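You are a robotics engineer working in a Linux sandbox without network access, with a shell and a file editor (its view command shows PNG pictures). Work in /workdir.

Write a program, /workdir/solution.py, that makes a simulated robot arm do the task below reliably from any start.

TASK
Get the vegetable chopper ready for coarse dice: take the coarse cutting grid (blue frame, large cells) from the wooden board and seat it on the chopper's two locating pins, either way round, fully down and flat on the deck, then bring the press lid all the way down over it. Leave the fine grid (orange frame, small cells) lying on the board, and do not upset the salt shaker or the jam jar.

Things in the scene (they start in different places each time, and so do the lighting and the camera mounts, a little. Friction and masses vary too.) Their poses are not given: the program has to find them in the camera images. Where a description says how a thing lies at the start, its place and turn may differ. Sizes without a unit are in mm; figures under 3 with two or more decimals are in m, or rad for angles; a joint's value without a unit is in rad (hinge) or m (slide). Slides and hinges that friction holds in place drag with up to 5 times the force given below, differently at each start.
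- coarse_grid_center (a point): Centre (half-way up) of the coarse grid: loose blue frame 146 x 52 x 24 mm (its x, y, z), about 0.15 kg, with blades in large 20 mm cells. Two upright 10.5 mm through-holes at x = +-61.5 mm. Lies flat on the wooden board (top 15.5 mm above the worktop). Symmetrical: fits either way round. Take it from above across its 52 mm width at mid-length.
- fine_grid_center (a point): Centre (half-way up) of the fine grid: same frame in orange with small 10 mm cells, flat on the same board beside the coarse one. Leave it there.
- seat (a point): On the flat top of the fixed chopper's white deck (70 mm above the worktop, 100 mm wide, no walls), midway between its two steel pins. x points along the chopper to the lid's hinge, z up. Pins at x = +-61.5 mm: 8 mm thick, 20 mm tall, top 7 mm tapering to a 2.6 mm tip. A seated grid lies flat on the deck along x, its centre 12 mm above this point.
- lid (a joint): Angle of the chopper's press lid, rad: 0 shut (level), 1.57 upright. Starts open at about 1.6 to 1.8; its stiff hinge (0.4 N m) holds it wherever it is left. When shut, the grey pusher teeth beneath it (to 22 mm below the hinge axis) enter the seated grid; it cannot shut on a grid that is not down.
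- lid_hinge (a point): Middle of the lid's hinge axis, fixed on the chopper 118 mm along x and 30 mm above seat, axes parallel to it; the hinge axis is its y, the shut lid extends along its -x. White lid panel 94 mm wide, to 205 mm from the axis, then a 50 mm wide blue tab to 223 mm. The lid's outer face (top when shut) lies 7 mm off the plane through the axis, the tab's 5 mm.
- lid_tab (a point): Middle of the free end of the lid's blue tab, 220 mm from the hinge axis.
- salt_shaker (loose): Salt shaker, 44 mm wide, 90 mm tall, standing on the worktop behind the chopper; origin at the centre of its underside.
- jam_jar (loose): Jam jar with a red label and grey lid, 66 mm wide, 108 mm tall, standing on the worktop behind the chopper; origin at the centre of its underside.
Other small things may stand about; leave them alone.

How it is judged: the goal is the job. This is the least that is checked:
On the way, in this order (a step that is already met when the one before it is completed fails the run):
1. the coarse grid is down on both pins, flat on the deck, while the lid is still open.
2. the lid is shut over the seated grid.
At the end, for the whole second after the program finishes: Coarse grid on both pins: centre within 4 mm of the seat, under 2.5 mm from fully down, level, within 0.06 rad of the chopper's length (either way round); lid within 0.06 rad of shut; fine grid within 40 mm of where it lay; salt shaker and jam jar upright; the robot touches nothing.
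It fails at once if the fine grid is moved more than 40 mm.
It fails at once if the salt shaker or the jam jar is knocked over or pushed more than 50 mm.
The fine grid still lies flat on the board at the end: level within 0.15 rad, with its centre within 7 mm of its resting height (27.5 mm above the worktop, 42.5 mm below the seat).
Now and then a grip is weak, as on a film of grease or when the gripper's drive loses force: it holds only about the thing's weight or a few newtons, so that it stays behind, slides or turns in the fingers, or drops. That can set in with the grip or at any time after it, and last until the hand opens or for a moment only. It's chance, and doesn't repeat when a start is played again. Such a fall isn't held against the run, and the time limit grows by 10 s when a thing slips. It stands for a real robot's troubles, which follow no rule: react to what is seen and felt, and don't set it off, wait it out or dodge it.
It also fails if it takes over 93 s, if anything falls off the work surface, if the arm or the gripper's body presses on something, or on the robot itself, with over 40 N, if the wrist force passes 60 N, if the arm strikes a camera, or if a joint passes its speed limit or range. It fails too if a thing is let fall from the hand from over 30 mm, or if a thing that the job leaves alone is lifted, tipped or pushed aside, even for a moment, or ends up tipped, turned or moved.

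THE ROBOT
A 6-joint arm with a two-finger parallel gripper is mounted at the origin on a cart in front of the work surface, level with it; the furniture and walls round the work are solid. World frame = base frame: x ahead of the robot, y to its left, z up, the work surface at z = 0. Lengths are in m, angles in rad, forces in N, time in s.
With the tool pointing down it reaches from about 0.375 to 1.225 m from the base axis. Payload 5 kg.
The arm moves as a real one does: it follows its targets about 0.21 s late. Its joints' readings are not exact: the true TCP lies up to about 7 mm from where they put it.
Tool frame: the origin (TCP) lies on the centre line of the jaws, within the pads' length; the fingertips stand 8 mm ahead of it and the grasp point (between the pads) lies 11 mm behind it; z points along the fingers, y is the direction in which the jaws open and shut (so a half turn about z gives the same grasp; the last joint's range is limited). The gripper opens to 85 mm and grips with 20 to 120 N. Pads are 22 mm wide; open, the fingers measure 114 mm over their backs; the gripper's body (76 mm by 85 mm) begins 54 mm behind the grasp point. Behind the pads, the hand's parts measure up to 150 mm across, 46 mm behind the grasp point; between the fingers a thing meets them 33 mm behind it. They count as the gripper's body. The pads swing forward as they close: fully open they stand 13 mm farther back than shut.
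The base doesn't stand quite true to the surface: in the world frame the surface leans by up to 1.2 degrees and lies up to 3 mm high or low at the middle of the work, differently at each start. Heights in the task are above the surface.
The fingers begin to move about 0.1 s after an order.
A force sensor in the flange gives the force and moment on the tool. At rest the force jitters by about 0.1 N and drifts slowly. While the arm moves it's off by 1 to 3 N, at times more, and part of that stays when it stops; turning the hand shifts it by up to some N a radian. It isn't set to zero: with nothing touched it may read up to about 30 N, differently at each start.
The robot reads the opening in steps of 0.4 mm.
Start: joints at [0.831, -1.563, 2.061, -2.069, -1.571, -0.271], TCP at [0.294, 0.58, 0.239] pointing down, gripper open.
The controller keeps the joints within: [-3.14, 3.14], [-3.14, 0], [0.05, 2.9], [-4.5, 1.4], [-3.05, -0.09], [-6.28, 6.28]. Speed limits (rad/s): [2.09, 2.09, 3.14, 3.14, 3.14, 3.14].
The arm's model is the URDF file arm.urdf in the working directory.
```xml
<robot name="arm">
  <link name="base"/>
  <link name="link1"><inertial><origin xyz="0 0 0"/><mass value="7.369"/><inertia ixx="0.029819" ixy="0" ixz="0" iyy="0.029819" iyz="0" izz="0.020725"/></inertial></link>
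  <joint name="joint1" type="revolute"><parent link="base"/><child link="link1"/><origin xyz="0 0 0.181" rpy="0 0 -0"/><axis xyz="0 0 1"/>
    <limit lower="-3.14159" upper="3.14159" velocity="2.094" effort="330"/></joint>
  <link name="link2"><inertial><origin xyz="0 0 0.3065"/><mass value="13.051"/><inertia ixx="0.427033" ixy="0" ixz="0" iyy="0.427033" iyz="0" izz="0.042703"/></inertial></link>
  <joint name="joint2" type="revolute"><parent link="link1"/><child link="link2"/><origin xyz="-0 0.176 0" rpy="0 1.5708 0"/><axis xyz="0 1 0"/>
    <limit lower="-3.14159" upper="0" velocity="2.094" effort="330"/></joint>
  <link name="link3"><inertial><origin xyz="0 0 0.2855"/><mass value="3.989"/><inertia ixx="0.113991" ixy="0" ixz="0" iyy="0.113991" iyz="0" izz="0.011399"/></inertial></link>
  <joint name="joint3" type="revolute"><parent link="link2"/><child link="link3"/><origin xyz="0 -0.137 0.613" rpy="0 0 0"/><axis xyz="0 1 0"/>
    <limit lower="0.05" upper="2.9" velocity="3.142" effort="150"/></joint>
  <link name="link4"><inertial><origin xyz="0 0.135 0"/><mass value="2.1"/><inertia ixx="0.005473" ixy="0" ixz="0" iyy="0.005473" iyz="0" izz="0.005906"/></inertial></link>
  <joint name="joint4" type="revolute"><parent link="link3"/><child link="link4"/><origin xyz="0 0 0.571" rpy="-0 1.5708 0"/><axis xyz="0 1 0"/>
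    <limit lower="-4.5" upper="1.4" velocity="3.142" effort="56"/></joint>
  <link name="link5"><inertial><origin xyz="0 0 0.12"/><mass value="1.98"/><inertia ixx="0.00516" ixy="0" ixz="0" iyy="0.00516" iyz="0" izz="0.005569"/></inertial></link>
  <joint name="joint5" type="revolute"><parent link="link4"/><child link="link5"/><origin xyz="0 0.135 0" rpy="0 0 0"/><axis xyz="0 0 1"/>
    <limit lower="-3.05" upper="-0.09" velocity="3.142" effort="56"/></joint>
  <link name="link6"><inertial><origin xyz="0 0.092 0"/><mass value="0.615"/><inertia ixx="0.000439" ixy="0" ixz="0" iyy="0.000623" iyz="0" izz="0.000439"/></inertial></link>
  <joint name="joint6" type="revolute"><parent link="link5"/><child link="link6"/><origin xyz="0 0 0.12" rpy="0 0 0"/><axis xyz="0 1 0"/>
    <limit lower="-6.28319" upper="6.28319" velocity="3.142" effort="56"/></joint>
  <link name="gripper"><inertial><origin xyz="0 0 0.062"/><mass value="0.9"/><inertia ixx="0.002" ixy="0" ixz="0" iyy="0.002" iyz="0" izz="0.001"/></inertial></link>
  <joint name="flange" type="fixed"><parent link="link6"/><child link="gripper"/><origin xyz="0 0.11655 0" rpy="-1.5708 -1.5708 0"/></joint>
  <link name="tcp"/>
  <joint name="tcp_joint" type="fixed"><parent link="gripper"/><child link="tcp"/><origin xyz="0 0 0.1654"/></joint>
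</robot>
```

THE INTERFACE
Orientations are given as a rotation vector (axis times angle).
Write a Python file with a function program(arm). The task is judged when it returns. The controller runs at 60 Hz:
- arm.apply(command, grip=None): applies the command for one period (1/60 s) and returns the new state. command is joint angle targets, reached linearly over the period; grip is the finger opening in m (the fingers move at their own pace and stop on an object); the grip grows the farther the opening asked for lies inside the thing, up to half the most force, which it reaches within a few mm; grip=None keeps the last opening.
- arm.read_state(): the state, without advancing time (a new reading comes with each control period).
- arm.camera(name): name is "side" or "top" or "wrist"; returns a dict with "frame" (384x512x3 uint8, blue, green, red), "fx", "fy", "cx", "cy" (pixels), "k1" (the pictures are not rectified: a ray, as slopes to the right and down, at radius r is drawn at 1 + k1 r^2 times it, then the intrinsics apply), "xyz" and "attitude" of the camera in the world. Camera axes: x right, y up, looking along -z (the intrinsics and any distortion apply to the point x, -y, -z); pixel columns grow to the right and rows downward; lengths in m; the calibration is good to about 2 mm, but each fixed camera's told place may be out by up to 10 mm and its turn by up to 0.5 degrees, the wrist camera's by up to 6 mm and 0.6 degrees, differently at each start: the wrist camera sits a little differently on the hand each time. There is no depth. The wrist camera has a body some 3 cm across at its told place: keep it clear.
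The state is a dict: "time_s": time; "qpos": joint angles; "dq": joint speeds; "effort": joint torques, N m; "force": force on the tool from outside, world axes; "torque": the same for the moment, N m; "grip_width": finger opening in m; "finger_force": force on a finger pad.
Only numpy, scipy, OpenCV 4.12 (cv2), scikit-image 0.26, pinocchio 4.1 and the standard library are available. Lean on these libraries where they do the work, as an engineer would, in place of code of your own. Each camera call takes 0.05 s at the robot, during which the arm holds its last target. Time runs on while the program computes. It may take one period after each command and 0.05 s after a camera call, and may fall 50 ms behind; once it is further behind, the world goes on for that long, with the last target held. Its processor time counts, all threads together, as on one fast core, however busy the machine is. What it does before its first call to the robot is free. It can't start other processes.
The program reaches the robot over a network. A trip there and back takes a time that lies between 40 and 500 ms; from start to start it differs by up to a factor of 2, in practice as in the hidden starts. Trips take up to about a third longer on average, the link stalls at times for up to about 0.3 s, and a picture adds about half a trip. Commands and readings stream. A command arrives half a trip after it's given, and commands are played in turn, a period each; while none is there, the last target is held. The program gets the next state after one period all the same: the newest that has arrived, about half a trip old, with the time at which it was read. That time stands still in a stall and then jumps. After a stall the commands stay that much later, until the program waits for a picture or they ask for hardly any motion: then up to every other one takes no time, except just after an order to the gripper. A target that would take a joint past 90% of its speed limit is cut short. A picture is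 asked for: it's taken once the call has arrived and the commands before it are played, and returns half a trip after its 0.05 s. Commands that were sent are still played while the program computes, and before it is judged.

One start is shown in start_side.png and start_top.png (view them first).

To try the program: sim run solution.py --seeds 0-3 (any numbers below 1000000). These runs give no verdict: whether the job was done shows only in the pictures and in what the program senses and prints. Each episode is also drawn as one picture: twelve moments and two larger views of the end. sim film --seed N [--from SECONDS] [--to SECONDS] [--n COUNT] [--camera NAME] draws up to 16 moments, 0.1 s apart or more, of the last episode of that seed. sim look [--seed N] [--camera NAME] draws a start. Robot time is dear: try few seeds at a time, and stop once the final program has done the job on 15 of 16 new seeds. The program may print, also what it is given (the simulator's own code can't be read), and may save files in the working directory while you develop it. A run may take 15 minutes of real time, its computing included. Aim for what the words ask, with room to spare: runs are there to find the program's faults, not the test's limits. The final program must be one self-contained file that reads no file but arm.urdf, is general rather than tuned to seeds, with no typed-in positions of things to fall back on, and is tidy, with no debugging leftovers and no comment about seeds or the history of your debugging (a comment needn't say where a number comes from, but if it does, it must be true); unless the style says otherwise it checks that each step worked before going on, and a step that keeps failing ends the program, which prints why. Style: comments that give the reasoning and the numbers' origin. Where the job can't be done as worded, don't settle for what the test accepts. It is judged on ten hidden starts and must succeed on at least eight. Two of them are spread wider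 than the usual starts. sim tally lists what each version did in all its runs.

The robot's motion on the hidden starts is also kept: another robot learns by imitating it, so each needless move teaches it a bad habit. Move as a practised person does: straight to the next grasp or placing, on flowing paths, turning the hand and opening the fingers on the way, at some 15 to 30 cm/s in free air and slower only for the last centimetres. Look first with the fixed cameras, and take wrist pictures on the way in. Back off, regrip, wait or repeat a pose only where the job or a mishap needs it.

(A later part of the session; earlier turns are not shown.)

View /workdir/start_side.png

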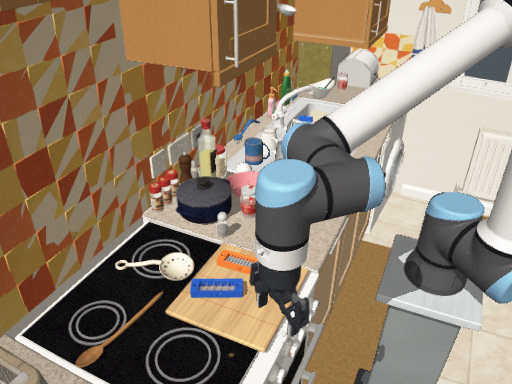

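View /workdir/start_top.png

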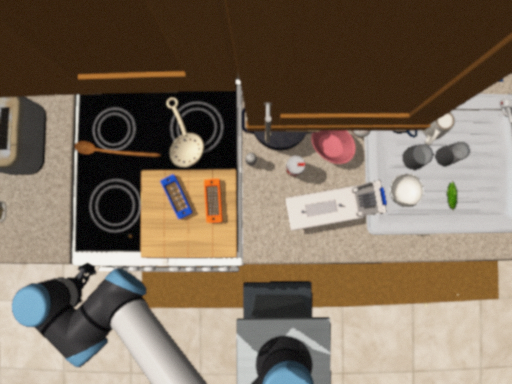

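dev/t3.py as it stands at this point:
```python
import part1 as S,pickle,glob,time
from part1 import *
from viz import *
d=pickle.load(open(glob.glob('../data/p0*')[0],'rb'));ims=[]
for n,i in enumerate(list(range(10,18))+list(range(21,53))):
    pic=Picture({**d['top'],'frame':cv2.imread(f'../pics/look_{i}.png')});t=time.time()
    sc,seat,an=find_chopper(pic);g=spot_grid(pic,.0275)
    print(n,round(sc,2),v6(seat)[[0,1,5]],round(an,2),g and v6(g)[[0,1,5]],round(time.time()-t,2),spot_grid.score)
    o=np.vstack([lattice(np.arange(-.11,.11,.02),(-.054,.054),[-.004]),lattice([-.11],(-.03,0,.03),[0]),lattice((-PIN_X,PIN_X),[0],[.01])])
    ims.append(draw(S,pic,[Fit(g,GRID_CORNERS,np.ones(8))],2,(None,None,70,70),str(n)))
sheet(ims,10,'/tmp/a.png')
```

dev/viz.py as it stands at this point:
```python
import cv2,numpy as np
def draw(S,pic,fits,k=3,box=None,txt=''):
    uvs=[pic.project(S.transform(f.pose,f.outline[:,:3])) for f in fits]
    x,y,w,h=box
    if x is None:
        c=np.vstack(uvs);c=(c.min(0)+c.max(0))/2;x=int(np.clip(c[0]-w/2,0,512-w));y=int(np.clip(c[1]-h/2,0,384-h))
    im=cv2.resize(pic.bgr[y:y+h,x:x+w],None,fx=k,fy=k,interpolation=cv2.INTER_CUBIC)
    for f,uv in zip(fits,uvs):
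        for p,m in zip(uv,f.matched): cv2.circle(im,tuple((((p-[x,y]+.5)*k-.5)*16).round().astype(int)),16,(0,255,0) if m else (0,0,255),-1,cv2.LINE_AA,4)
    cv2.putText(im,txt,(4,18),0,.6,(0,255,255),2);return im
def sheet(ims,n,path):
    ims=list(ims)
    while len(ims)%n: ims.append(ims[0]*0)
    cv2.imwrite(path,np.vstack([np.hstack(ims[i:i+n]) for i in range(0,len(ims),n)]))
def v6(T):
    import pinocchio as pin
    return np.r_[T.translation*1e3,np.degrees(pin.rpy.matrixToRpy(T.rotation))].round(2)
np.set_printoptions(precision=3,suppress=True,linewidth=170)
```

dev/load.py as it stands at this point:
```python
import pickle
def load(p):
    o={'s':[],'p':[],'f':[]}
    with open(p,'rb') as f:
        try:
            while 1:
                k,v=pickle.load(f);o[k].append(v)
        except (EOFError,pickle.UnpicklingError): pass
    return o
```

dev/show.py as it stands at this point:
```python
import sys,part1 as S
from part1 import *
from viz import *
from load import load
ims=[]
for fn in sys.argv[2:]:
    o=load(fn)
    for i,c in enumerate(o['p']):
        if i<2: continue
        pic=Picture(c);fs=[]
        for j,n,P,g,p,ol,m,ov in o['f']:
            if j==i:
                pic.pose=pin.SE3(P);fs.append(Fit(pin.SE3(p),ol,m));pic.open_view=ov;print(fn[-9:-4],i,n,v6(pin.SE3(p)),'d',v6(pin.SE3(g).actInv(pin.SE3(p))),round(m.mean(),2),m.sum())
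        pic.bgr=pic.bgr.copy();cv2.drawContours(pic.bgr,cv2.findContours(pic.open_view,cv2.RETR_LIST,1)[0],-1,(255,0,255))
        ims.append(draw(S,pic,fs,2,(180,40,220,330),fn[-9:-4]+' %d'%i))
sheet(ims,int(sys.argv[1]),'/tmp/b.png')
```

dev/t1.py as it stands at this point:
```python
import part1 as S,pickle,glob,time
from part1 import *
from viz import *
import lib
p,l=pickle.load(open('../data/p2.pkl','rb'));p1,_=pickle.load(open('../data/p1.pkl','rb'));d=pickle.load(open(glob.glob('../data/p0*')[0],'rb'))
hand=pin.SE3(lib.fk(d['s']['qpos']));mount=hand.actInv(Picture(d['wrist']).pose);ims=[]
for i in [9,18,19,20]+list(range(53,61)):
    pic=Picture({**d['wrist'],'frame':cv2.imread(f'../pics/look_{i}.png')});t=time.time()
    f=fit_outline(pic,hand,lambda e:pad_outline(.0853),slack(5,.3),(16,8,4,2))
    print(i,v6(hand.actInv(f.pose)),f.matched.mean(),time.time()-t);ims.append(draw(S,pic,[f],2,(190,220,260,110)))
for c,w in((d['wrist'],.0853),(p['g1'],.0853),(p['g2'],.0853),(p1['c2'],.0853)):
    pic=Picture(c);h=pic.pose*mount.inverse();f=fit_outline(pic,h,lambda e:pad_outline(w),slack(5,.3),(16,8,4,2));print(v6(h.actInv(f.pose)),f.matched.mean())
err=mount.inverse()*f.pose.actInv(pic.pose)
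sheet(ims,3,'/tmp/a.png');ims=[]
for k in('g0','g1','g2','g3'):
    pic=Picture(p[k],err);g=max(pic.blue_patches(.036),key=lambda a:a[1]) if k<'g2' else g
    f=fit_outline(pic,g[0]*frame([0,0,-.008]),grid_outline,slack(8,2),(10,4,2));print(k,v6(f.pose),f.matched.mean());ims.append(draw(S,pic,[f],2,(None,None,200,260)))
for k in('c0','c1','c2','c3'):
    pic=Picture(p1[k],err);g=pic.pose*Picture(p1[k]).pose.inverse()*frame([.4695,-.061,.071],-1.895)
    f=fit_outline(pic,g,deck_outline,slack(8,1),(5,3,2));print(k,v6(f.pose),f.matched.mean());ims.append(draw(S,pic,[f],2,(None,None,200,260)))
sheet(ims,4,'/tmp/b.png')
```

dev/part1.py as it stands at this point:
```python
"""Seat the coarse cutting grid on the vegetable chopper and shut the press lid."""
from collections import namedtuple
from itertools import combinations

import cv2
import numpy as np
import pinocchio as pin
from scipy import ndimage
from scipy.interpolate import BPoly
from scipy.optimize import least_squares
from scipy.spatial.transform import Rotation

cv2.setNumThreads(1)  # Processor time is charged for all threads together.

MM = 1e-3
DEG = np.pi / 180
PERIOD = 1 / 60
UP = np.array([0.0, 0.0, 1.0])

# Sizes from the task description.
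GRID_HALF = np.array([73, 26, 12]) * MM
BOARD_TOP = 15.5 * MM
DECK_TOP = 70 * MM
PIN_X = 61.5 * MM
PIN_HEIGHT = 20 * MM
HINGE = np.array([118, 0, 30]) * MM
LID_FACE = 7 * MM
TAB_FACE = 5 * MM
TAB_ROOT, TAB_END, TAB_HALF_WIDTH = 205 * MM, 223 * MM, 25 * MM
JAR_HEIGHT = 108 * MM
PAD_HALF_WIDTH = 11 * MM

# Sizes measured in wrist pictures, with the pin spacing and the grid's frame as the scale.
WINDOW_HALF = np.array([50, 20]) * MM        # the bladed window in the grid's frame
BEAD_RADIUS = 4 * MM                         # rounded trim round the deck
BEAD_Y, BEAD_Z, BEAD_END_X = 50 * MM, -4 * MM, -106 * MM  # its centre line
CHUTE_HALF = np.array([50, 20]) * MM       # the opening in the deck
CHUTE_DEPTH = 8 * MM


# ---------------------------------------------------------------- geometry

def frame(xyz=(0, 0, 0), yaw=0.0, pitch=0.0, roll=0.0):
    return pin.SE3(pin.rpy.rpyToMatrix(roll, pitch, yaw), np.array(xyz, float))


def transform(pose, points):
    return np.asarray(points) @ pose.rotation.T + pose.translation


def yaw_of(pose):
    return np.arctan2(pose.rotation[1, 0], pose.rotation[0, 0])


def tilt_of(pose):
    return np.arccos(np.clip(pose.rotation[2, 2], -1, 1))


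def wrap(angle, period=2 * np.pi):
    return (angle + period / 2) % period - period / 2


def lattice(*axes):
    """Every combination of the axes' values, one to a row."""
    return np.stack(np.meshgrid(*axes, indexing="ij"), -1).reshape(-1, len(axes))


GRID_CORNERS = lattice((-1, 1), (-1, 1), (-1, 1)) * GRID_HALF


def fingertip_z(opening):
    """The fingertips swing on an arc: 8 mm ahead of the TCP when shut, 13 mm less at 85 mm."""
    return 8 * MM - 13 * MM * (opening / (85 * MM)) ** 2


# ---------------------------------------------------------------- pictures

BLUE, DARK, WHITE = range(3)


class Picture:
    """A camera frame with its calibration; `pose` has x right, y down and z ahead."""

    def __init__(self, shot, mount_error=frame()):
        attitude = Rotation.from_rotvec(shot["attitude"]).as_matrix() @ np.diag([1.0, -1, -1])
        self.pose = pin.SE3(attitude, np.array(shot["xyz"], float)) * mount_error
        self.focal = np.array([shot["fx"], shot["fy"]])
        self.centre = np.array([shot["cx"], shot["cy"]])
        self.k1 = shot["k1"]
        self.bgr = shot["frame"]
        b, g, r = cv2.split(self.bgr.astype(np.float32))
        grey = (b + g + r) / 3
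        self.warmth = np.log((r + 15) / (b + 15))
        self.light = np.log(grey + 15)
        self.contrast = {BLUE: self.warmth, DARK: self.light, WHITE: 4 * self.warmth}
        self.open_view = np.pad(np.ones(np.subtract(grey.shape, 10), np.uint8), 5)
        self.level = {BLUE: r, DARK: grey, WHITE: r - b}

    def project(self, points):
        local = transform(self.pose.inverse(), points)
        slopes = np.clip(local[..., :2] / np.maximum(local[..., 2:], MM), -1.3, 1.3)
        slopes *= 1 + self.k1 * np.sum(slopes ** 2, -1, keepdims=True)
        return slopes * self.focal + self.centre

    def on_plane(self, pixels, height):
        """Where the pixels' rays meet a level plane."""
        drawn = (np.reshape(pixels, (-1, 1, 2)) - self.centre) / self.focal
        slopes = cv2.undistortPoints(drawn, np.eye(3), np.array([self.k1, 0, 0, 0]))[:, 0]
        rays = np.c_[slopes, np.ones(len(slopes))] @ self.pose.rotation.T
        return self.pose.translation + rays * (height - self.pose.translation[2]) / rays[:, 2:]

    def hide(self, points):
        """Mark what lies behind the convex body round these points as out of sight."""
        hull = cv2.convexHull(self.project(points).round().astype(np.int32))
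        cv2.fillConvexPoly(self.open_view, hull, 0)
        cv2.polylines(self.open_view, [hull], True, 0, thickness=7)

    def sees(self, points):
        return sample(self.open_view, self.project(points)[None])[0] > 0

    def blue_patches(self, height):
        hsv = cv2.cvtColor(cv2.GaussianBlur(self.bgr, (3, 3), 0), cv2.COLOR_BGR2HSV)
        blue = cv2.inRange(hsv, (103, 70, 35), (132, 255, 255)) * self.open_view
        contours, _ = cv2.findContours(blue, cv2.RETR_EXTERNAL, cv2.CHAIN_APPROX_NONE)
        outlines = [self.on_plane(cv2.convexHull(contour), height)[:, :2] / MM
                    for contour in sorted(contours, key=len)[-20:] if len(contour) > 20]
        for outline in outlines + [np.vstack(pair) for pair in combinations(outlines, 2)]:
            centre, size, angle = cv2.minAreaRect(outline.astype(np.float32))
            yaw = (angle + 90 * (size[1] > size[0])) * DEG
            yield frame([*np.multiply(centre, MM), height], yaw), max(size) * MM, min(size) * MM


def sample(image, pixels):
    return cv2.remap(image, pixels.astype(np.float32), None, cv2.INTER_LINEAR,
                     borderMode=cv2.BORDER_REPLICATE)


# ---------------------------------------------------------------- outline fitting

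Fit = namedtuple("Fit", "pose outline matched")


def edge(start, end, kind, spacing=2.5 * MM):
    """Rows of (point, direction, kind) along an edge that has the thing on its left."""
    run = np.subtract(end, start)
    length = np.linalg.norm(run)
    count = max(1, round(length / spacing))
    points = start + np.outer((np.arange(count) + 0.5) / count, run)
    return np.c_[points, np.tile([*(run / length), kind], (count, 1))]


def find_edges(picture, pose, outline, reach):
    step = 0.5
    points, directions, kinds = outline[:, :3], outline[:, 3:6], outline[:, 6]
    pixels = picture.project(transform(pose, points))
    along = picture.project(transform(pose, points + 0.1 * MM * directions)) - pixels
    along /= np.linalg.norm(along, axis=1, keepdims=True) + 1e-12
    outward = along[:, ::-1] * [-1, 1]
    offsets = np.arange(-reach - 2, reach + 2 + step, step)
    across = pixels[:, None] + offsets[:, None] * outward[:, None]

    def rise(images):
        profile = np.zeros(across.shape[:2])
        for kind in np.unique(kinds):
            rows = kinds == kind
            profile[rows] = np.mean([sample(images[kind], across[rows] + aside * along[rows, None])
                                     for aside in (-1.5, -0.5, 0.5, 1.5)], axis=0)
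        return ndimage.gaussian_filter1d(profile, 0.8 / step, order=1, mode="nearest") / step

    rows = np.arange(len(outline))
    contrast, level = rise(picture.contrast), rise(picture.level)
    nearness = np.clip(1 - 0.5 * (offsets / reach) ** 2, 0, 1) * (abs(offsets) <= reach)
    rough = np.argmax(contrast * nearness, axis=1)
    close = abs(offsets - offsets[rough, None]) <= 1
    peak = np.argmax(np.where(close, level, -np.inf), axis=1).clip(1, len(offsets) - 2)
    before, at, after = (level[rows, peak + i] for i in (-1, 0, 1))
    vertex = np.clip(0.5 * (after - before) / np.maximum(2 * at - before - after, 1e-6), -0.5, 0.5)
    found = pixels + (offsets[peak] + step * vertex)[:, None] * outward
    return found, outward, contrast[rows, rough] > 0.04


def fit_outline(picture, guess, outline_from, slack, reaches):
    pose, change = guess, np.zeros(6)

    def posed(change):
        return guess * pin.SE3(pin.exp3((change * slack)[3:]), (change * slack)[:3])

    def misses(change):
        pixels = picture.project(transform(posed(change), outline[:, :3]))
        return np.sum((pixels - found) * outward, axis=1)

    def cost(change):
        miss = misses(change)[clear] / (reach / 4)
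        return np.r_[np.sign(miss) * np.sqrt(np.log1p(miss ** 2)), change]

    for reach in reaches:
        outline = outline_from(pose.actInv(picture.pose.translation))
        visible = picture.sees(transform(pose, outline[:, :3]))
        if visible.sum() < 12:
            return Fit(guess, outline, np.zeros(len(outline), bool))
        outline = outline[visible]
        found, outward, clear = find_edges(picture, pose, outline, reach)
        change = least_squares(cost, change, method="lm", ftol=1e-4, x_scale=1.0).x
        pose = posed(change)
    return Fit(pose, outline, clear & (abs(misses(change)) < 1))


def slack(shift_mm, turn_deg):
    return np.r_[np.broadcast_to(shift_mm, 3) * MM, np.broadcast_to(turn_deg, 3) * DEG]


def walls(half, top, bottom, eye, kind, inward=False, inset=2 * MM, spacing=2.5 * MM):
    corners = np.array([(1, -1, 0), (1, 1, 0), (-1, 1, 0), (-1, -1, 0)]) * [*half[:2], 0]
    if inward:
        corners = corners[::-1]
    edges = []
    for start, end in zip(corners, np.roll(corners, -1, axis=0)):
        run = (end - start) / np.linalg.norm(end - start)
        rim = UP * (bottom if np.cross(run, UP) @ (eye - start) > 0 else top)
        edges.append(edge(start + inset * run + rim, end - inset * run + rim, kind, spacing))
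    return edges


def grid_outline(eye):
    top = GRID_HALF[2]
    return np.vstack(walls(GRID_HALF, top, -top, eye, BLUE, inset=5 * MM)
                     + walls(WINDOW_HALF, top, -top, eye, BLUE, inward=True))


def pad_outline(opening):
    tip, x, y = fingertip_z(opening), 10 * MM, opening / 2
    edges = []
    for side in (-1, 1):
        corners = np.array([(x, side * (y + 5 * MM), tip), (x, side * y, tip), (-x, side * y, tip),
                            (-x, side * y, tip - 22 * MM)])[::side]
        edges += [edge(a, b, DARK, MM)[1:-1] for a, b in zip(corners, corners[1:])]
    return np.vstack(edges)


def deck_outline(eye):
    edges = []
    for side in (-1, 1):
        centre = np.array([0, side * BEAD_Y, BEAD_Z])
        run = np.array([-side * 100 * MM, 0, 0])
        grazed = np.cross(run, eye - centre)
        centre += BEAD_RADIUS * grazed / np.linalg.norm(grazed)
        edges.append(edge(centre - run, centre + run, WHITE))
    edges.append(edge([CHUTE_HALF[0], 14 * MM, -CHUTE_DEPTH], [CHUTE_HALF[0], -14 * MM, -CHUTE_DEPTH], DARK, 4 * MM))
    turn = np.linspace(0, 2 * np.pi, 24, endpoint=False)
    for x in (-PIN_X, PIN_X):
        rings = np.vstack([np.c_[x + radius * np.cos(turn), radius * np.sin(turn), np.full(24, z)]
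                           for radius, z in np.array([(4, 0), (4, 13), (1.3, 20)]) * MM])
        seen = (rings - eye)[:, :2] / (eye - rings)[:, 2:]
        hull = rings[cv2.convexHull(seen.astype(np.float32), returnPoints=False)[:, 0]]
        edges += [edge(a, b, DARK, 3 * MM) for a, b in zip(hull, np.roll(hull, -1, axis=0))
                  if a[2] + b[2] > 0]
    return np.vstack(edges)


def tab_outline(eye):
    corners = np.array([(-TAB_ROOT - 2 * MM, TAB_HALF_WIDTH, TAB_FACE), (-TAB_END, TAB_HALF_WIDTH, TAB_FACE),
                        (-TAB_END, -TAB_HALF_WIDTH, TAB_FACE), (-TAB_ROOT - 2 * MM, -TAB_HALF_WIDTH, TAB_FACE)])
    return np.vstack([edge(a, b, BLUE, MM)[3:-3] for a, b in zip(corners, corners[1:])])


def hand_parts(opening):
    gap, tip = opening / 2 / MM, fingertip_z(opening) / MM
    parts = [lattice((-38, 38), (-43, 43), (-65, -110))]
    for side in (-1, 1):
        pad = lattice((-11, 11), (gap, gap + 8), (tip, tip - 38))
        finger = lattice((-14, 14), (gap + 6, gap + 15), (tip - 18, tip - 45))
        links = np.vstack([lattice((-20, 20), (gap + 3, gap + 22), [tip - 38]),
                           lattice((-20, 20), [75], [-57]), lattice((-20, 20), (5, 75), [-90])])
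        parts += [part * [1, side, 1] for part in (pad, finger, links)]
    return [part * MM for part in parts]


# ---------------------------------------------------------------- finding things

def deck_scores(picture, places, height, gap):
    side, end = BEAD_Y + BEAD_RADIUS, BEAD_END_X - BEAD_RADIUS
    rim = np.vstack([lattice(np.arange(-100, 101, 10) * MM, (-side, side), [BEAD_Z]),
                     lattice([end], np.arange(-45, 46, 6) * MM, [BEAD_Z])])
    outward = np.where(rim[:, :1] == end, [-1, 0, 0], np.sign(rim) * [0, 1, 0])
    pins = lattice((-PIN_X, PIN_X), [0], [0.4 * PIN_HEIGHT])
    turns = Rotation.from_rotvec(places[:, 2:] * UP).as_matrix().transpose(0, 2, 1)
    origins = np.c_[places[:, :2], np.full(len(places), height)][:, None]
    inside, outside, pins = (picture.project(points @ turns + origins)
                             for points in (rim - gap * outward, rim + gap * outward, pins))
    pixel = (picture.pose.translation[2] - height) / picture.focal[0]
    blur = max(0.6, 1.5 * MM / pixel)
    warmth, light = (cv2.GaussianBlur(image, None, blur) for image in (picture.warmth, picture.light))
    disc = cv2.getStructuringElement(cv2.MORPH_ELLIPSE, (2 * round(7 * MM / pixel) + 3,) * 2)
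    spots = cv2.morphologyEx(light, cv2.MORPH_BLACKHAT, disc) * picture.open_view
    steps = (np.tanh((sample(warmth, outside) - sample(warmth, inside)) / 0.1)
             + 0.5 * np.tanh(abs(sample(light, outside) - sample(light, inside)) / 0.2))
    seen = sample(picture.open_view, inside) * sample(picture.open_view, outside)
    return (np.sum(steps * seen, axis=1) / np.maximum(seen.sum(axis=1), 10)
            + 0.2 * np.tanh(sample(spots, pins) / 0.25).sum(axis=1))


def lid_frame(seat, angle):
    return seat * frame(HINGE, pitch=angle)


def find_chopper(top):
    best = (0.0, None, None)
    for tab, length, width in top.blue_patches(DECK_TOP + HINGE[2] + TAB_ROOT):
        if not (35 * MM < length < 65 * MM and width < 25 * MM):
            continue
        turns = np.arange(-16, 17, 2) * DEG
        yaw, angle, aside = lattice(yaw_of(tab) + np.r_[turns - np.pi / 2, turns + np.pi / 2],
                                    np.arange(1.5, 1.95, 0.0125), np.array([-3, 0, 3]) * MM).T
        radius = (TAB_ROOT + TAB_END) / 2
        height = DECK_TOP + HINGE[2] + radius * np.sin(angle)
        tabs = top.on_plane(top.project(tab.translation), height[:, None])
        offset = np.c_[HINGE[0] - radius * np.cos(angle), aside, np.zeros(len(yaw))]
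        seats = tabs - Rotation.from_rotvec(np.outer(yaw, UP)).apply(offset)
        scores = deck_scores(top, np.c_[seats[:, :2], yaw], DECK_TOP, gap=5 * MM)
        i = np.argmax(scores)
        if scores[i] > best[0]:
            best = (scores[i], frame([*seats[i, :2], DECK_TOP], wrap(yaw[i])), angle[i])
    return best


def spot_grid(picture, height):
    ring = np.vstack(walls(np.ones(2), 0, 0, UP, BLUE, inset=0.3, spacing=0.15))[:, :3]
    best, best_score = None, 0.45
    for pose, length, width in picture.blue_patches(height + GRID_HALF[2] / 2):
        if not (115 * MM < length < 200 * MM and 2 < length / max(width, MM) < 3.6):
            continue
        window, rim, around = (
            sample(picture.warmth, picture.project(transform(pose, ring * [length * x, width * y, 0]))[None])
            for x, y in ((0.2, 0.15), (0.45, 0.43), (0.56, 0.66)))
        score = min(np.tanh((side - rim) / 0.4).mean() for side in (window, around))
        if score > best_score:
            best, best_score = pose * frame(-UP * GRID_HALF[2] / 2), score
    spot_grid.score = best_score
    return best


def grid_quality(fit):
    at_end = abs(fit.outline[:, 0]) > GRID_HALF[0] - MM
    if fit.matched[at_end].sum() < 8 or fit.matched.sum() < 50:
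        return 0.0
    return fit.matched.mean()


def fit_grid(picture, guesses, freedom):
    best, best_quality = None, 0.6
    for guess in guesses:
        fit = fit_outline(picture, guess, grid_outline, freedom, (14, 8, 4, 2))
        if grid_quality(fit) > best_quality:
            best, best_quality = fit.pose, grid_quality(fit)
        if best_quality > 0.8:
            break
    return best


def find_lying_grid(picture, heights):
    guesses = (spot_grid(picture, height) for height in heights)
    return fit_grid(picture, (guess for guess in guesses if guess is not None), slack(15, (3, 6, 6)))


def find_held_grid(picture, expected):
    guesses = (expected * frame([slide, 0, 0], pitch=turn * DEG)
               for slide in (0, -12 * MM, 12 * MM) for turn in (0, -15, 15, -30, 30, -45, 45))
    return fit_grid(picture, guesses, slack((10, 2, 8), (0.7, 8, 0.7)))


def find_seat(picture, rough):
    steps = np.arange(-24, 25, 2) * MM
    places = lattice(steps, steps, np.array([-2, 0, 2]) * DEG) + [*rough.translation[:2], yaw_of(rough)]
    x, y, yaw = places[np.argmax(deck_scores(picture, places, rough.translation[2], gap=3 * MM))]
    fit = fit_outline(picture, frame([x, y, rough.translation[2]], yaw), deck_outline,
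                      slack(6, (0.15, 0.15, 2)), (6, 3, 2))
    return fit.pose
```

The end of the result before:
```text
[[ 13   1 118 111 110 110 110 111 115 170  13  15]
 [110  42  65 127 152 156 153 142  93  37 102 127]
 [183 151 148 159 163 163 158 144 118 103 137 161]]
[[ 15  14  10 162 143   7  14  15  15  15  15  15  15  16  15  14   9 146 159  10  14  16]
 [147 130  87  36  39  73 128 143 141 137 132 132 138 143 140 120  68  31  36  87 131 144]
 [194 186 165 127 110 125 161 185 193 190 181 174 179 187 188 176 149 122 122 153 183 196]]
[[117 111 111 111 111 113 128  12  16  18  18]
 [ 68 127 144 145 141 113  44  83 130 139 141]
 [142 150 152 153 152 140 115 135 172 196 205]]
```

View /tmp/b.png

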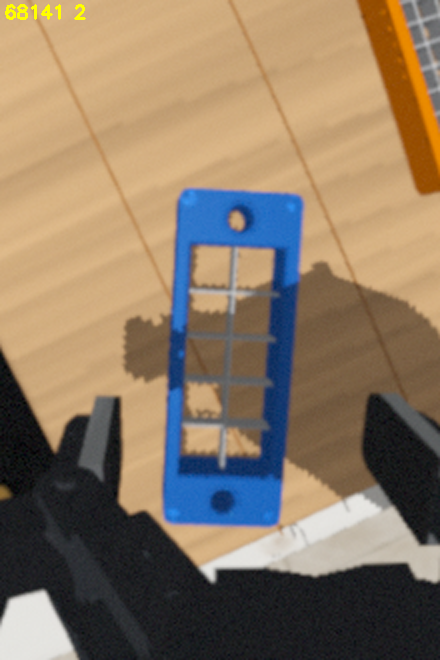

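```bash
cd /workdir/dev; sed -i 's/\[-20:\] if len(contour) > 20\]/[-25:] if len(contour) > 8]/; s/(103, 70, 35), (132/(103, 55, 35), (132/' part1.py; python3 t3.py | awk '{print $1,$2,$(NF-1),$NF}' | column -c 160; cat > t4.py <<'E'
import part1 as S,lib
from part1 import *
from viz import *
from load import load
o=load('../data/x1_68141.pkl');j,n,P,g,p,*_=o['f'][0]
mount=pin.SE3(p).actInv(pin.SE3(P));err=pin.SE3(g).actInv(pin.SE3(P)).actInv(mount)
c=o['p'][2];pic=Picture(c,err);hand=pic.pose*mount.inverse()
print(spot_grid(pic,.0275),[(v6(a),b,c) for a,b,c in pic.blue_patches(.033)][:8])
for part in hand_parts(c['s']['grip_width']): pic.hide(transform(hand,part))
f=pic.bgr.copy();cv2.drawContours(f,cv2.findContours(pic.open_view,cv2.RETR_LIST,1)[0],-1,(255,0,255));cv2.imwrite('/tmp/b.png',cv2.resize(f,None,fx=2,fy=2))
E
python3 t4.py
```

View /tmp/b.png

```text
  R =
-0.890484 -0.455014         0
 0.455014 -0.890484         0
        0         0         1
  p = 0.447953 0.394655   0.0275
 [(array([447.82, 394.64,  33.  ,   0.  ,  -0.  , 152.93]), 0.15316073608398437, 0.05552909088134766)]
bash: column: command not found
```

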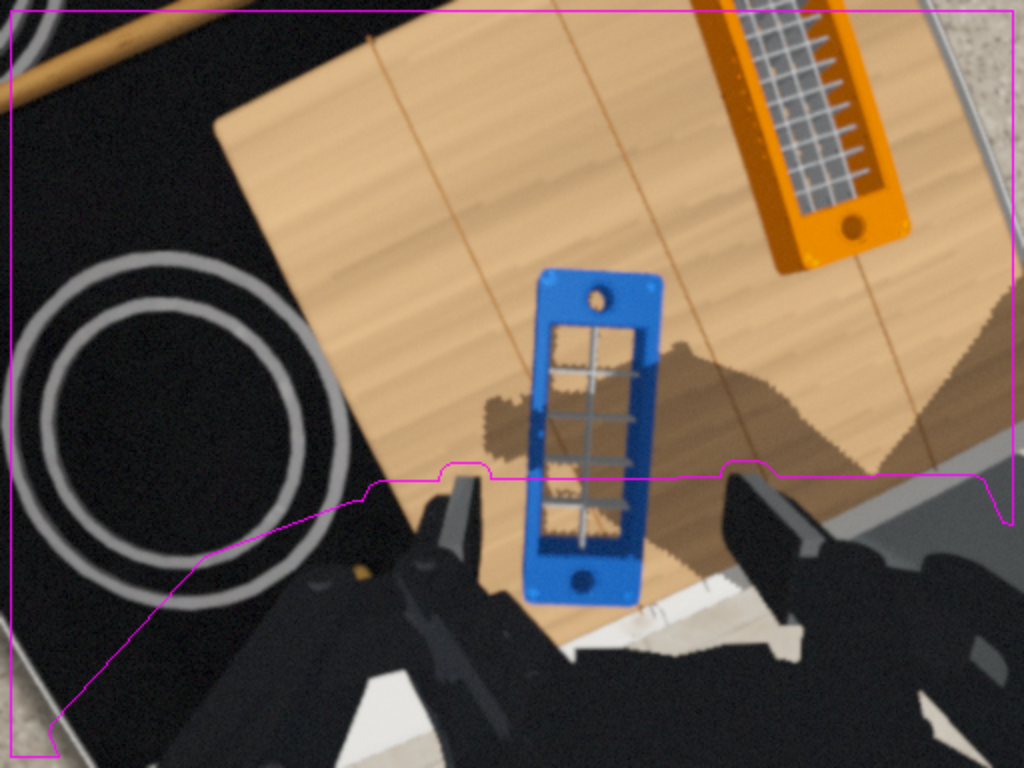

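```bash
cd /workdir/dev; python3 - <<'E'
s=open('part1.py').read()
a=s.index("    parts = [lattice((-38");b=s.index("    return [part * MM")
s=s[:a]+'''    body = np.vstack([lattice((-12, 12), (-43, 43), [-65]), lattice((-38, 38), (-43, 43), (-94, -110))])
    pad = lattice((-11, 11), (gap, gap + 8), (tip, tip - 38))
    finger = lattice((-13, 13), (gap + 6, gap + 15), (tip - 18, tip - 45))
    inner_link = np.vstack([lattice((-19, 19), (gap + 3, gap + 15), [tip - 42]), lattice((-19, 19), (6, 20), [-92])])
    outer_link = np.vstack([lattice((-13, 13), (gap + 6, gap + 33), [tip - 42]), lattice((-13, 13), (30, 68), [-92])])
    parts = [body] + [part * [1, side, 1] for part in (pad, finger, inner_link, outer_link) for side in (-1, 1)]
'''+s[b:]
open('part1.py','w').write(s)
E
python3 t4.py >/dev/null; python3 t3.py | awk '{printf "%s %s %s %.2f | ", $1,$2,$(NF-1),$NF}'; cat part1.py part2.py x1.py logger.py > run.py; cd ..; sim run dev/run.py --seeds 0; cd dev; python3 show.py 4 ../data/x1_68141.pkl
```

View /tmp/a.png

View /tmp/b.png

```text
0 1.58 0.14 1.00 | 1 1.58 0.05 0.99 | 2 1.66 0.04 0.99 | 3 1.52 0.39 0.99 | 4 1.51 0.04 0.99 | 5 1.43 0.07 0.98 | 6 1.28 0.27 0.97 | 7 1.66 0.08 0.99 | 8 1.57 0.11 0.95 | 9 1.61 0.04 0.99 | 10 1.58 0.08 0.97 | 11 1.52 0.12 1.00 | 12 1.43 0.11 0.99 | 13 1.62 0.07 0.98 | 14 1.62 0.04 0.99 | 15 1.3 0.08 0.98 | 16 1.55 0.04 0.99 | 17 1.66 0.11 0.95 | 18 1.6 0.04 0.99 | 19 1.65 0.18 0.92 | 20 1.55 0.04 0.99 | 21 1.62 0.31 0.99 | 22 1.52 0.04 0.98 | 23 1.52 0.04 1.00 | 24 1.29 0.5 0.99 | 25 1.51 0.04 0.98 | 26 1.56 0.46 0.96 | 27 1.65 0.04 0.99 | 28 1.52 0.12 0.99 | 29 1.67 0.08 0.98 | 30 1.58 0.31 0.99 | 31 1.64 0.04 0.99 | 32 1.31 0.39 0.99 | 33 1.28 0.16 1.00 | 34 1.58 0.13 0.95 | 35 1.53 0.05 0.98 | 36 1.69 0.14 0.98 | 37 1.49 0.05 0.97 | 38 1.47 0.15 0.99 | 39 1.51 0.14 0.99 | seed 0: ran (33.17 s, 0.22 s of it while the program computed)
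  peaks (forces smoothed over 0.04 s; joint_speed as a share of its limit): {'wrist_N': 27.31, 'joint_speed': 0.4}
  printed:
    LOG data/x1_68141.pkl
    53 53.0 0.3
    52.5 52.7 0.4
    52 51.9 5.5
    51.5 51.9 15.6
    51 51.6 26.9
    50.5 51.2 39.0
    50 50.9 51.4
    49 50.9 61.4
    51 51.2 43.0
    Done: the coarse grid is seated and the lid is shut.
seed 0 drawn, picture: /workdir/pics/film_6_0.png
1 run
68141 2 grid_outline [450.31 394.57  30.51   0.7   -0.57 152.96] d [-2.14 -0.87  3.01  0.7  -0.57 -0.03] 0.96 237
68141 3 grid_outline [ 483.09   19.66  149.73    0.07   -0.3  -106.07] d [ 0.83 -0.17 -0.16  0.11 -0.33 -0.  ] 0.96 129
68141 3 deck_outline [ 470.44  -56.96   68.15   -0.08    0.16 -108.46] d [ 3.78  0.22 -1.85 -0.08  0.16  0.47] 0.99 144
68141 4 grid_outline [ 469.9   -57.18   79.8    -1.02    0.57 -108.44] d [ 0.34 -0.46 -0.35 -0.94  0.42  0.01] 0.91 154
```

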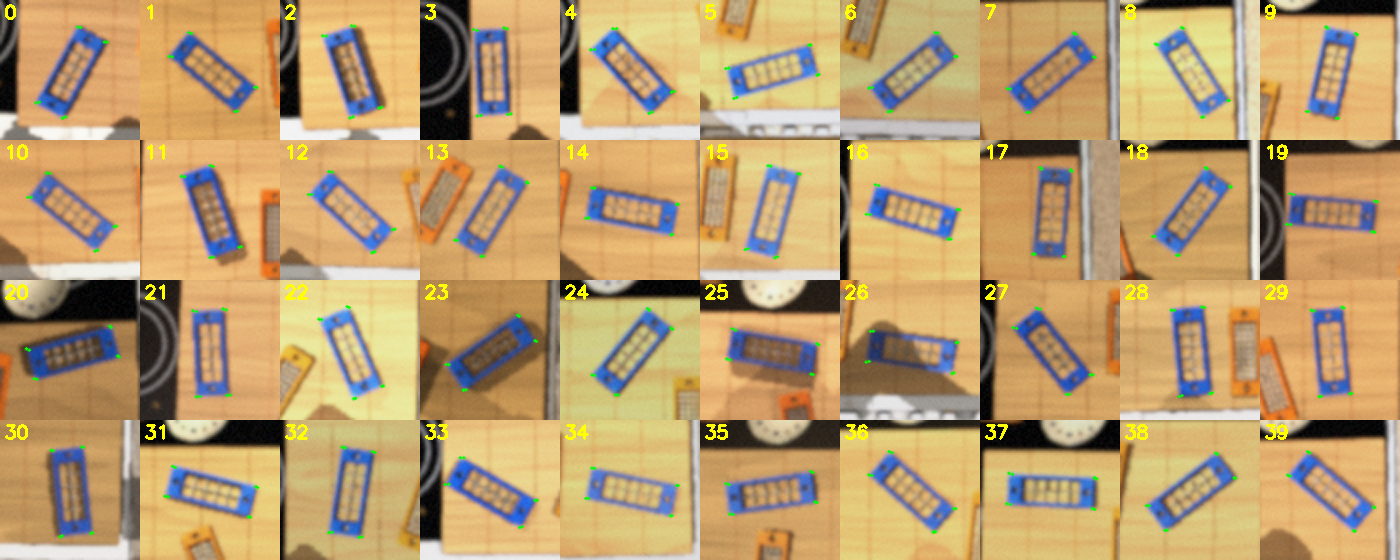

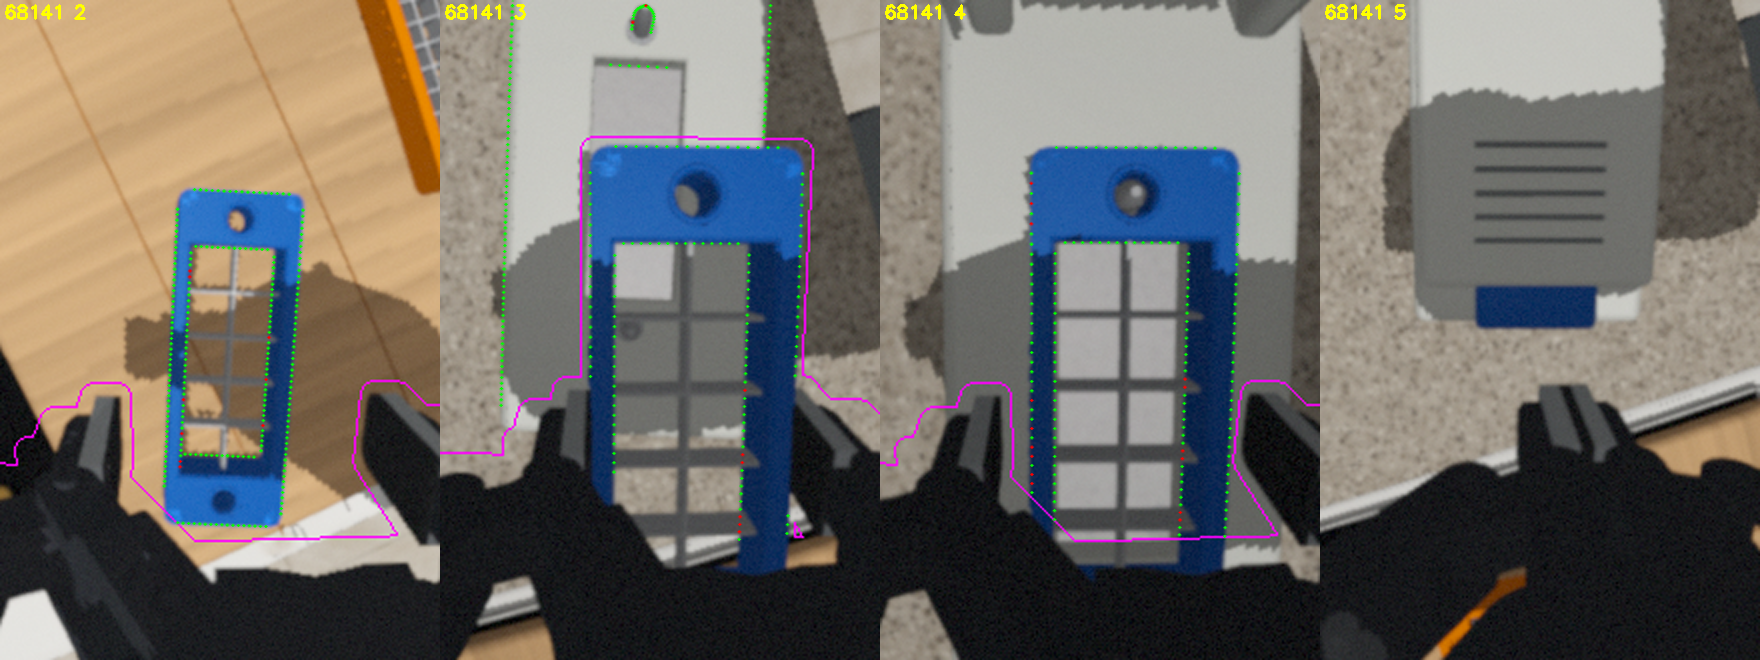

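```bash
cd /workdir/dev; cat > tr.py <<'E'
import sys,lib
from part1 import *
from load import load
np.set_printoptions(precision=1,suppress=True,linewidth=170)
o=load(sys.argv[1]);a,b,n=float(sys.argv[2]),float(sys.argv[3]),int(sys.argv[4])
seat=([pin.SE3(f[4]) for f in o['f'] if f[1]=='deck_outline'] or [frame()])[-1]
for q,g,s in o['s'][::n]:
    if a<=s['time_s']<=b: print('%.2f'%s['time_s'],seat.actInv(lib.fk(q)[:3,3])*1e3,seat.actInv(lib.fk(s['qpos'])[:3,3])*1e3,s['force']@seat.rotation,round(s['grip_width']*1e3,1),round(s['finger_force'],1))
E
python3 tr.py ../data/x1_68141.pkl 18 33 8
```

View /workdir/pics/film_6_0.png

```text
18.08 [-0.8  0.2 16.1] [-1.6 -0.  43. ] [  1.2   4.6 -18. ] 51.2 42.3
18.23 [-0.8  0.2 15.7] [-1.1 -0.  36. ] [  2.2   4.4 -17.8] 51.2 42.3
18.35 [-0.8  0.2 15.7] [-0.9  0.  30.2] [  1.6   4.6 -17.6] 51.2 42.3
18.48 [-0.8  0.2 15.7] [-0.8  0.  24.3] [  3.7   3.7 -17.4] 51.2 42.3
18.62 [-0.8  0.2 15.7] [-0.7 -0.  19.4] [  3.9   3.3 -17.3] 51.2 42.3
18.75 [-0.8  0.2 15.7] [-0.7 -0.  16.8] [  4.1   3.6 -17.2] 51.2 42.3
18.91 [-0.8  0.2 15.7] [-0.7 -0.  15.8] [  4.1   3.8 -17. ] 51.2 42.3
19.03 [-0.8  0.2 15.7] [-0.7 -0.  15.6] [  4.2   3.6 -17. ] 51.2 42.3
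19.14 [-0.8  0.2 15.7] [-0.7 -0.  15.6] [  4.3   3.5 -17. ] 51.2 42.3
19.94 [-0.8  0.2 15.7] [-0.8  0.2 15.7] [  1.3   4.7 -16.1] 68.1 0.0
20.07 [-0.8  0.2 19.2] [-0.8  0.2 15.7] [  1.5   4.9 -16.2] 68.1 0.0
20.20 [-0.9  0.2 31.9] [-0.8  0.2 15.7] [  1.5   4.9 -16. ] 68.1 0.0
20.36 [-0.7  0.1 53.1] [-0.8  0.1 15.7] [  1.2   4.7 -16.1] 68.1 0.0
20.48 [ 0.3  0.1 84.7] [-0.8  0.2 15.9] [  1.4   4.8 -16.4] 68.1 0.0
20.62 [  2.9   0.  119.2] [-0.8  0.1 18.4] [  1.3   4.9 -17. ] 68.1 0.0
20.73 [  7.8  -0.  153.4] [-0.8  0.  24.5] [  1.5   4.2 -17.6] 68.1 0.0
20.88 [ 15.8  -0.1 187.1] [-0.8  0.2 41.5] [  1.6   4.9 -17.5] 64.6 0.0
21.02 [ 28.3  -0.2 219.2] [-0.   0.7 68.4] [  1.3   4.3 -17. ] 43.5 0.0
21.13 [ 47.   -0.3 247.9] [ 1.5  1.  95.7] [  0.5   4.6 -16.5] 26.0 0.0
21.28 [ 73.   -0.3 269.5] [  5.6   1.2 133.3] [  0.    4.1 -16.3] 3.5 0.0
21.43 [104.3  -0.4 280.7] [ 12.7   1.2 169. ] [  0.2   4.5 -16.9] 0.0 0.0
21.52 [133.1  -0.5 282. ] [ 20.1   1.1 193.7] [  0.6   3.4 -16.6] 0.0 0.0
21.68 [156.2  -0.5 276.1] [ 38.    0.9 229.8] [ -0.2   4.3 -16.6] 0.0 0.0
21.82 [171.   -0.5 261.8] [ 60.    0.6 254.6] [ -0.2   5.3 -16.7] 0.0 0.0
21.96 [171.7  -0.5 244.9] [ 89.4   0.3 271.6] [  0.3   4.6 -17.2] 0.0 0.0
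22.08 [162.3  -0.5 233.5] [115.7   0.3 278.2] [  2.3   5.1 -17.5] 0.0 0.0
22.15 [145.   -0.5 229.9] [128.1   0.2 279. ] [  1.4   4.4 -18.5] 0.0 0.0
22.34 [120.5  -0.5 229.6] [157.9   0.1 270.3] [  1.6   4.4 -18.2] 0.0 0.0
22.48 [ 94.1  -0.5 226.7] [167.9  -0.1 255.9] [  2.1   4.1 -19. ] 0.0 0.0
22.62 [ 68.3  -0.5 220.2] [170.   -0.4 247.2] [  1.7   4.  -18.4] 0.0 0.0
22.76 [ 43.7  -0.5 210.3] [166.8  -0.4 239.8] [  1.9   4.1 -18. ] 0.0 0.0
22.88 [ 20.6  -0.5 197.2] [156.7  -0.4 233.9] [  1.5   4.6 -19. ] 0.0 0.0
23.00 [ -0.5  -0.5 181. ] [141.3  -0.1 231.4] [  7.7   2.2 -13.4] -0.0 2.7
23.14 [-19.2  -0.5 162.1] [116.9   0.3 229.6] [  6.1   3.5 -12.2] -0.0 2.7
23.23 [-35.1  -0.5 140.8] [ 99.6   0.5 227.2] [  5.3   3.8 -11.8] -0.0 2.6
23.42 [-47.9  -0.5 117.6] [ 64.9   0.6 218.1] [  3.6   4.3 -10.5] -0.0 2.5
23.53 [-57.   -0.5  94.4] [ 43.6   0.7 209.2] [  2.3   4.6 -11.4] -0.0 2.5
23.67 [-61.1  -0.5  80.4] [ 20.8   0.7 196. ] [  2.3   2.6 -10.8] -0.0 2.4
23.81 [-62.4  -0.5  73.9] [ -1.3   0.7 178.7] [  0.7   5.  -10.9] -0.0 2.4
23.94 [-63.6  -0.5  68. ] [-19.6   0.7 159.5] [  0.2   4.9 -10.6] -0.0 2.3
24.06 [-64.5  -0.5  62.1] [-33.3   0.7 140.9] [ -0.2   3.1 -11.9] -0.0 2.3
24.06 [-65.2  -0.5  56.2] [-33.3   0.7 140.9] [ -0.2   3.1 -11.9] -0.0 2.3
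24.35 [-65.7  -0.5  52. ] [-55.8   0.3  94.4] [  5.9   6.3 -14.2] -0.0 2.0
24.48 [-65.8  -0.5  51. ] [-59.9   0.1  82. ] [  6.    5.2 -14.3] -0.0 2.0
24.62 [-65.8  -0.5  51. ] [-61.9  -0.1  74.6] [  5.6   5.1 -13.6] -0.0 2.0
24.76 [-65.8  -0.5  51. ] [-63.3  -0.1  68.3] [  5.9   4.  -13.8] -0.0 2.0
24.88 [-65.8  -0.5  51. ] [-64.1  -0.1  62.8] [  5.9   4.1 -13.2] -0.0 1.9
25.02 [-65.8  -0.5  51. ] [-64.8  -0.1  57.3] [  6.3   4.5 -13.4] -0.0 1.9
25.16 [-65.8  -0.5  51. ] [-65.3  -0.2  53.4] [  6.2   4.7 -13.2] -0.0 1.9
25.28 [-65.8  -0.5  51. ] [-65.5  -0.2  52. ] [  6.    4.4 -12.9] -0.0 1.9
25.38 [-65.8  -0.5  51. ] [-65.5  -0.2  51.5] [  5.7   4.3 -13.2] -0.0 1.9
25.53 [-65.8  -0.5  50.9] [-65.6  -0.2  51.3] [  5.8   4.1 -12.8] -0.0 1.9
25.67 [-65.8  -0.5  50.8] [-65.5  -0.2  51.3] [  5.9   4.3 -12.9] -0.0 1.9
25.82 [-65.8  -0.5  50.6] [-65.5  -0.2  51.3] [  5.9   4.1 -12.9] -0.0 1.9
25.94 [-65.8  -0.5  50.5] [-65.6  -0.2  51.3] [  5.9   4.3 -13. ] -0.0 1.9
26.07 [-65.8  -0.5  50.4] [-65.5  -0.2  51.2] [  5.8   4.4 -12.8] -0.0 1.9
26.21 [-65.8  -0.5  50.2] [-65.6  -0.2  51.1] [  5.9   4.2 -12.9] -0.0 1.9
26.35 [-65.8  -0.5  50.1] [-65.5  -0.2  50.9] [  5.7   4.3 -12.9] -0.0 1.9
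26.48 [-65.8  -0.5  50. ] [-65.6  -0.2  50.8] [  5.9   4.1 -12.9] -0.0 1.9
26.60 [-65.8  -0.5  49.8] [-65.6  -0.2  50.7] [  5.8   4.  -12.9] -0.0 1.9
26.75 [-65.8  -0.5  49.7] [-65.6  -0.2  50.5] [  5.6   4.1 -13. ] -0.0 1.9
26.85 [-65.8  -0.5  49.6] [-65.6  -0.2  50.4] [  5.6   3.9 -12.9] -0.0 1.9
26.92 [-65.8  -0.5  49.4] [-65.6  -0.2  50.4] [  5.6   4.1 -13. ] -0.0 1.9
27.14 [-65.8  -0.5  49.3] [-65.6  -0.2  50.1] [  5.5   4.2 -13.1] -0.0 1.9
27.27 [-65.8  -0.5  49.2] [-65.6  -0.2  50.1] [  5.1   4.2 -12.9] -0.0 1.9
27.42 [-65.8  -0.5  49. ] [-65.6  -0.2  50. ] [  5.1   4.2 -12.9] -0.0 1.9
27.52 [-65.8  -0.5  48.9] [-65.6  -0.2  49.9] [  4.8   4.2 -12.9] -0.0 1.9
27.63 [-65.8  -0.5  48.8] [-65.6  -0.2  49.7] [  4.8   4.1 -13. ] -0.0 1.9
27.82 [-65.8  -0.5  48.6] [-65.6  -0.2  49.5] [  4.9   4.  -13. ] -0.0 2.0
27.93 [-65.8  -0.5  48.5] [-65.6  -0.2  49.4] [  4.9   3.8 -12.8] -0.0 2.0
28.08 [-65.8  -0.5  48.4] [-65.6  -0.1  49.3] [  4.6   4.2 -13. ] -0.0 2.0
28.21 [-65.8  -0.5  48.2] [-65.6  -0.2  49.1] [  4.3   4.  -13. ] -0.0 2.0
28.35 [-65.8  -0.5  48.1] [-65.6  -0.2  49. ] [  4.6   4.  -12.9] -0.0 2.0
28.42 [-65.8  -0.5  48. ] [-65.6  -0.2  48.9] [  4.4   3.8 -12.7] -0.0 2.0
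28.42 [-65.8  -0.5  47.8] [-65.6  -0.2  48.9] [  4.4   3.8 -12.7] -0.0 2.0
28.70 [-65.8  -0.5  47.7] [-65.6  -0.2  48.6] [  4.2   4.2 -12.9] -0.0 2.0
28.85 [-65.8  -0.5  47.6] [-65.6  -0.2  48.5] [  4.    4.3 -13. ] -0.0 2.0
29.02 [-65.8  -0.5  47.4] [-65.6  -0.2  48.4] [  3.9   4.2 -12.6] -0.0 2.0
29.12 [-65.8  -0.5  47.3] [-65.7  -0.2  48.3] [  4.    4.2 -12.9] -0.0 2.0
29.25 [-65.8  -0.5  47.2] [-65.7  -0.2  48.1] [  3.9   3.8 -12.9] -0.0 2.0
29.42 [-65.8  -0.5  47. ] [-65.6  -0.2  47.9] [ 4.1  2.7 -9.7] 0.0 3.5
29.53 [-65.8  -0.5  46.9] [-65.6  -0.1  47.9] [ 4.2  1.1 -7.6] 0.0 4.7
29.68 [-65.8  -0.5  46.8] [-65.6  -0.1  47.8] [ 4.4 -0.5 -4.5] 0.0 6.2
29.81 [-65.8  -0.5  46.7] [-65.6  -0.   47.7] [ 4.3 -2.  -1.8] 0.0 7.5
29.95 [-66.9  -0.5  48.2] [-65.6  -0.   47.7] [ 4.6 -3.6  0.8] 0.0 8.9
30.05 [-72.9  -0.5  56.6] [-65.6   0.   47.6] [ 4.4 -4.7  3. ] 0.0 9.9
30.15 [-82.1  -0.5  69.4] [-65.6   0.1  47.6] [ 4.9 -6.   5.3] 0.0 11.0
30.36 [-91.4  -0.5  82.4] [-65.7   0.   47.5] [ 6.3 -6.5  5.4] 0.0 11.2
30.43 [-100.7   -0.5   95.4] [-65.9  -0.1  47.8] [11.1 -0.2 -7.1] 0.0 4.9
30.62 [-109.8   -0.5  108. ] [-67.1  -0.4  48.6] [  1.8   4.5 -17. ] 0.0 0.0
30.75 [-115.2   -0.5  115.6] [-70.   -0.6  52.5] [  1.8   3.7 -17.5] 0.0 0.0
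30.88 [-115.9   -0.6  116.7] [-76.7  -0.5  61.7] [  1.9   4.3 -17.3] 0.0 0.0
```

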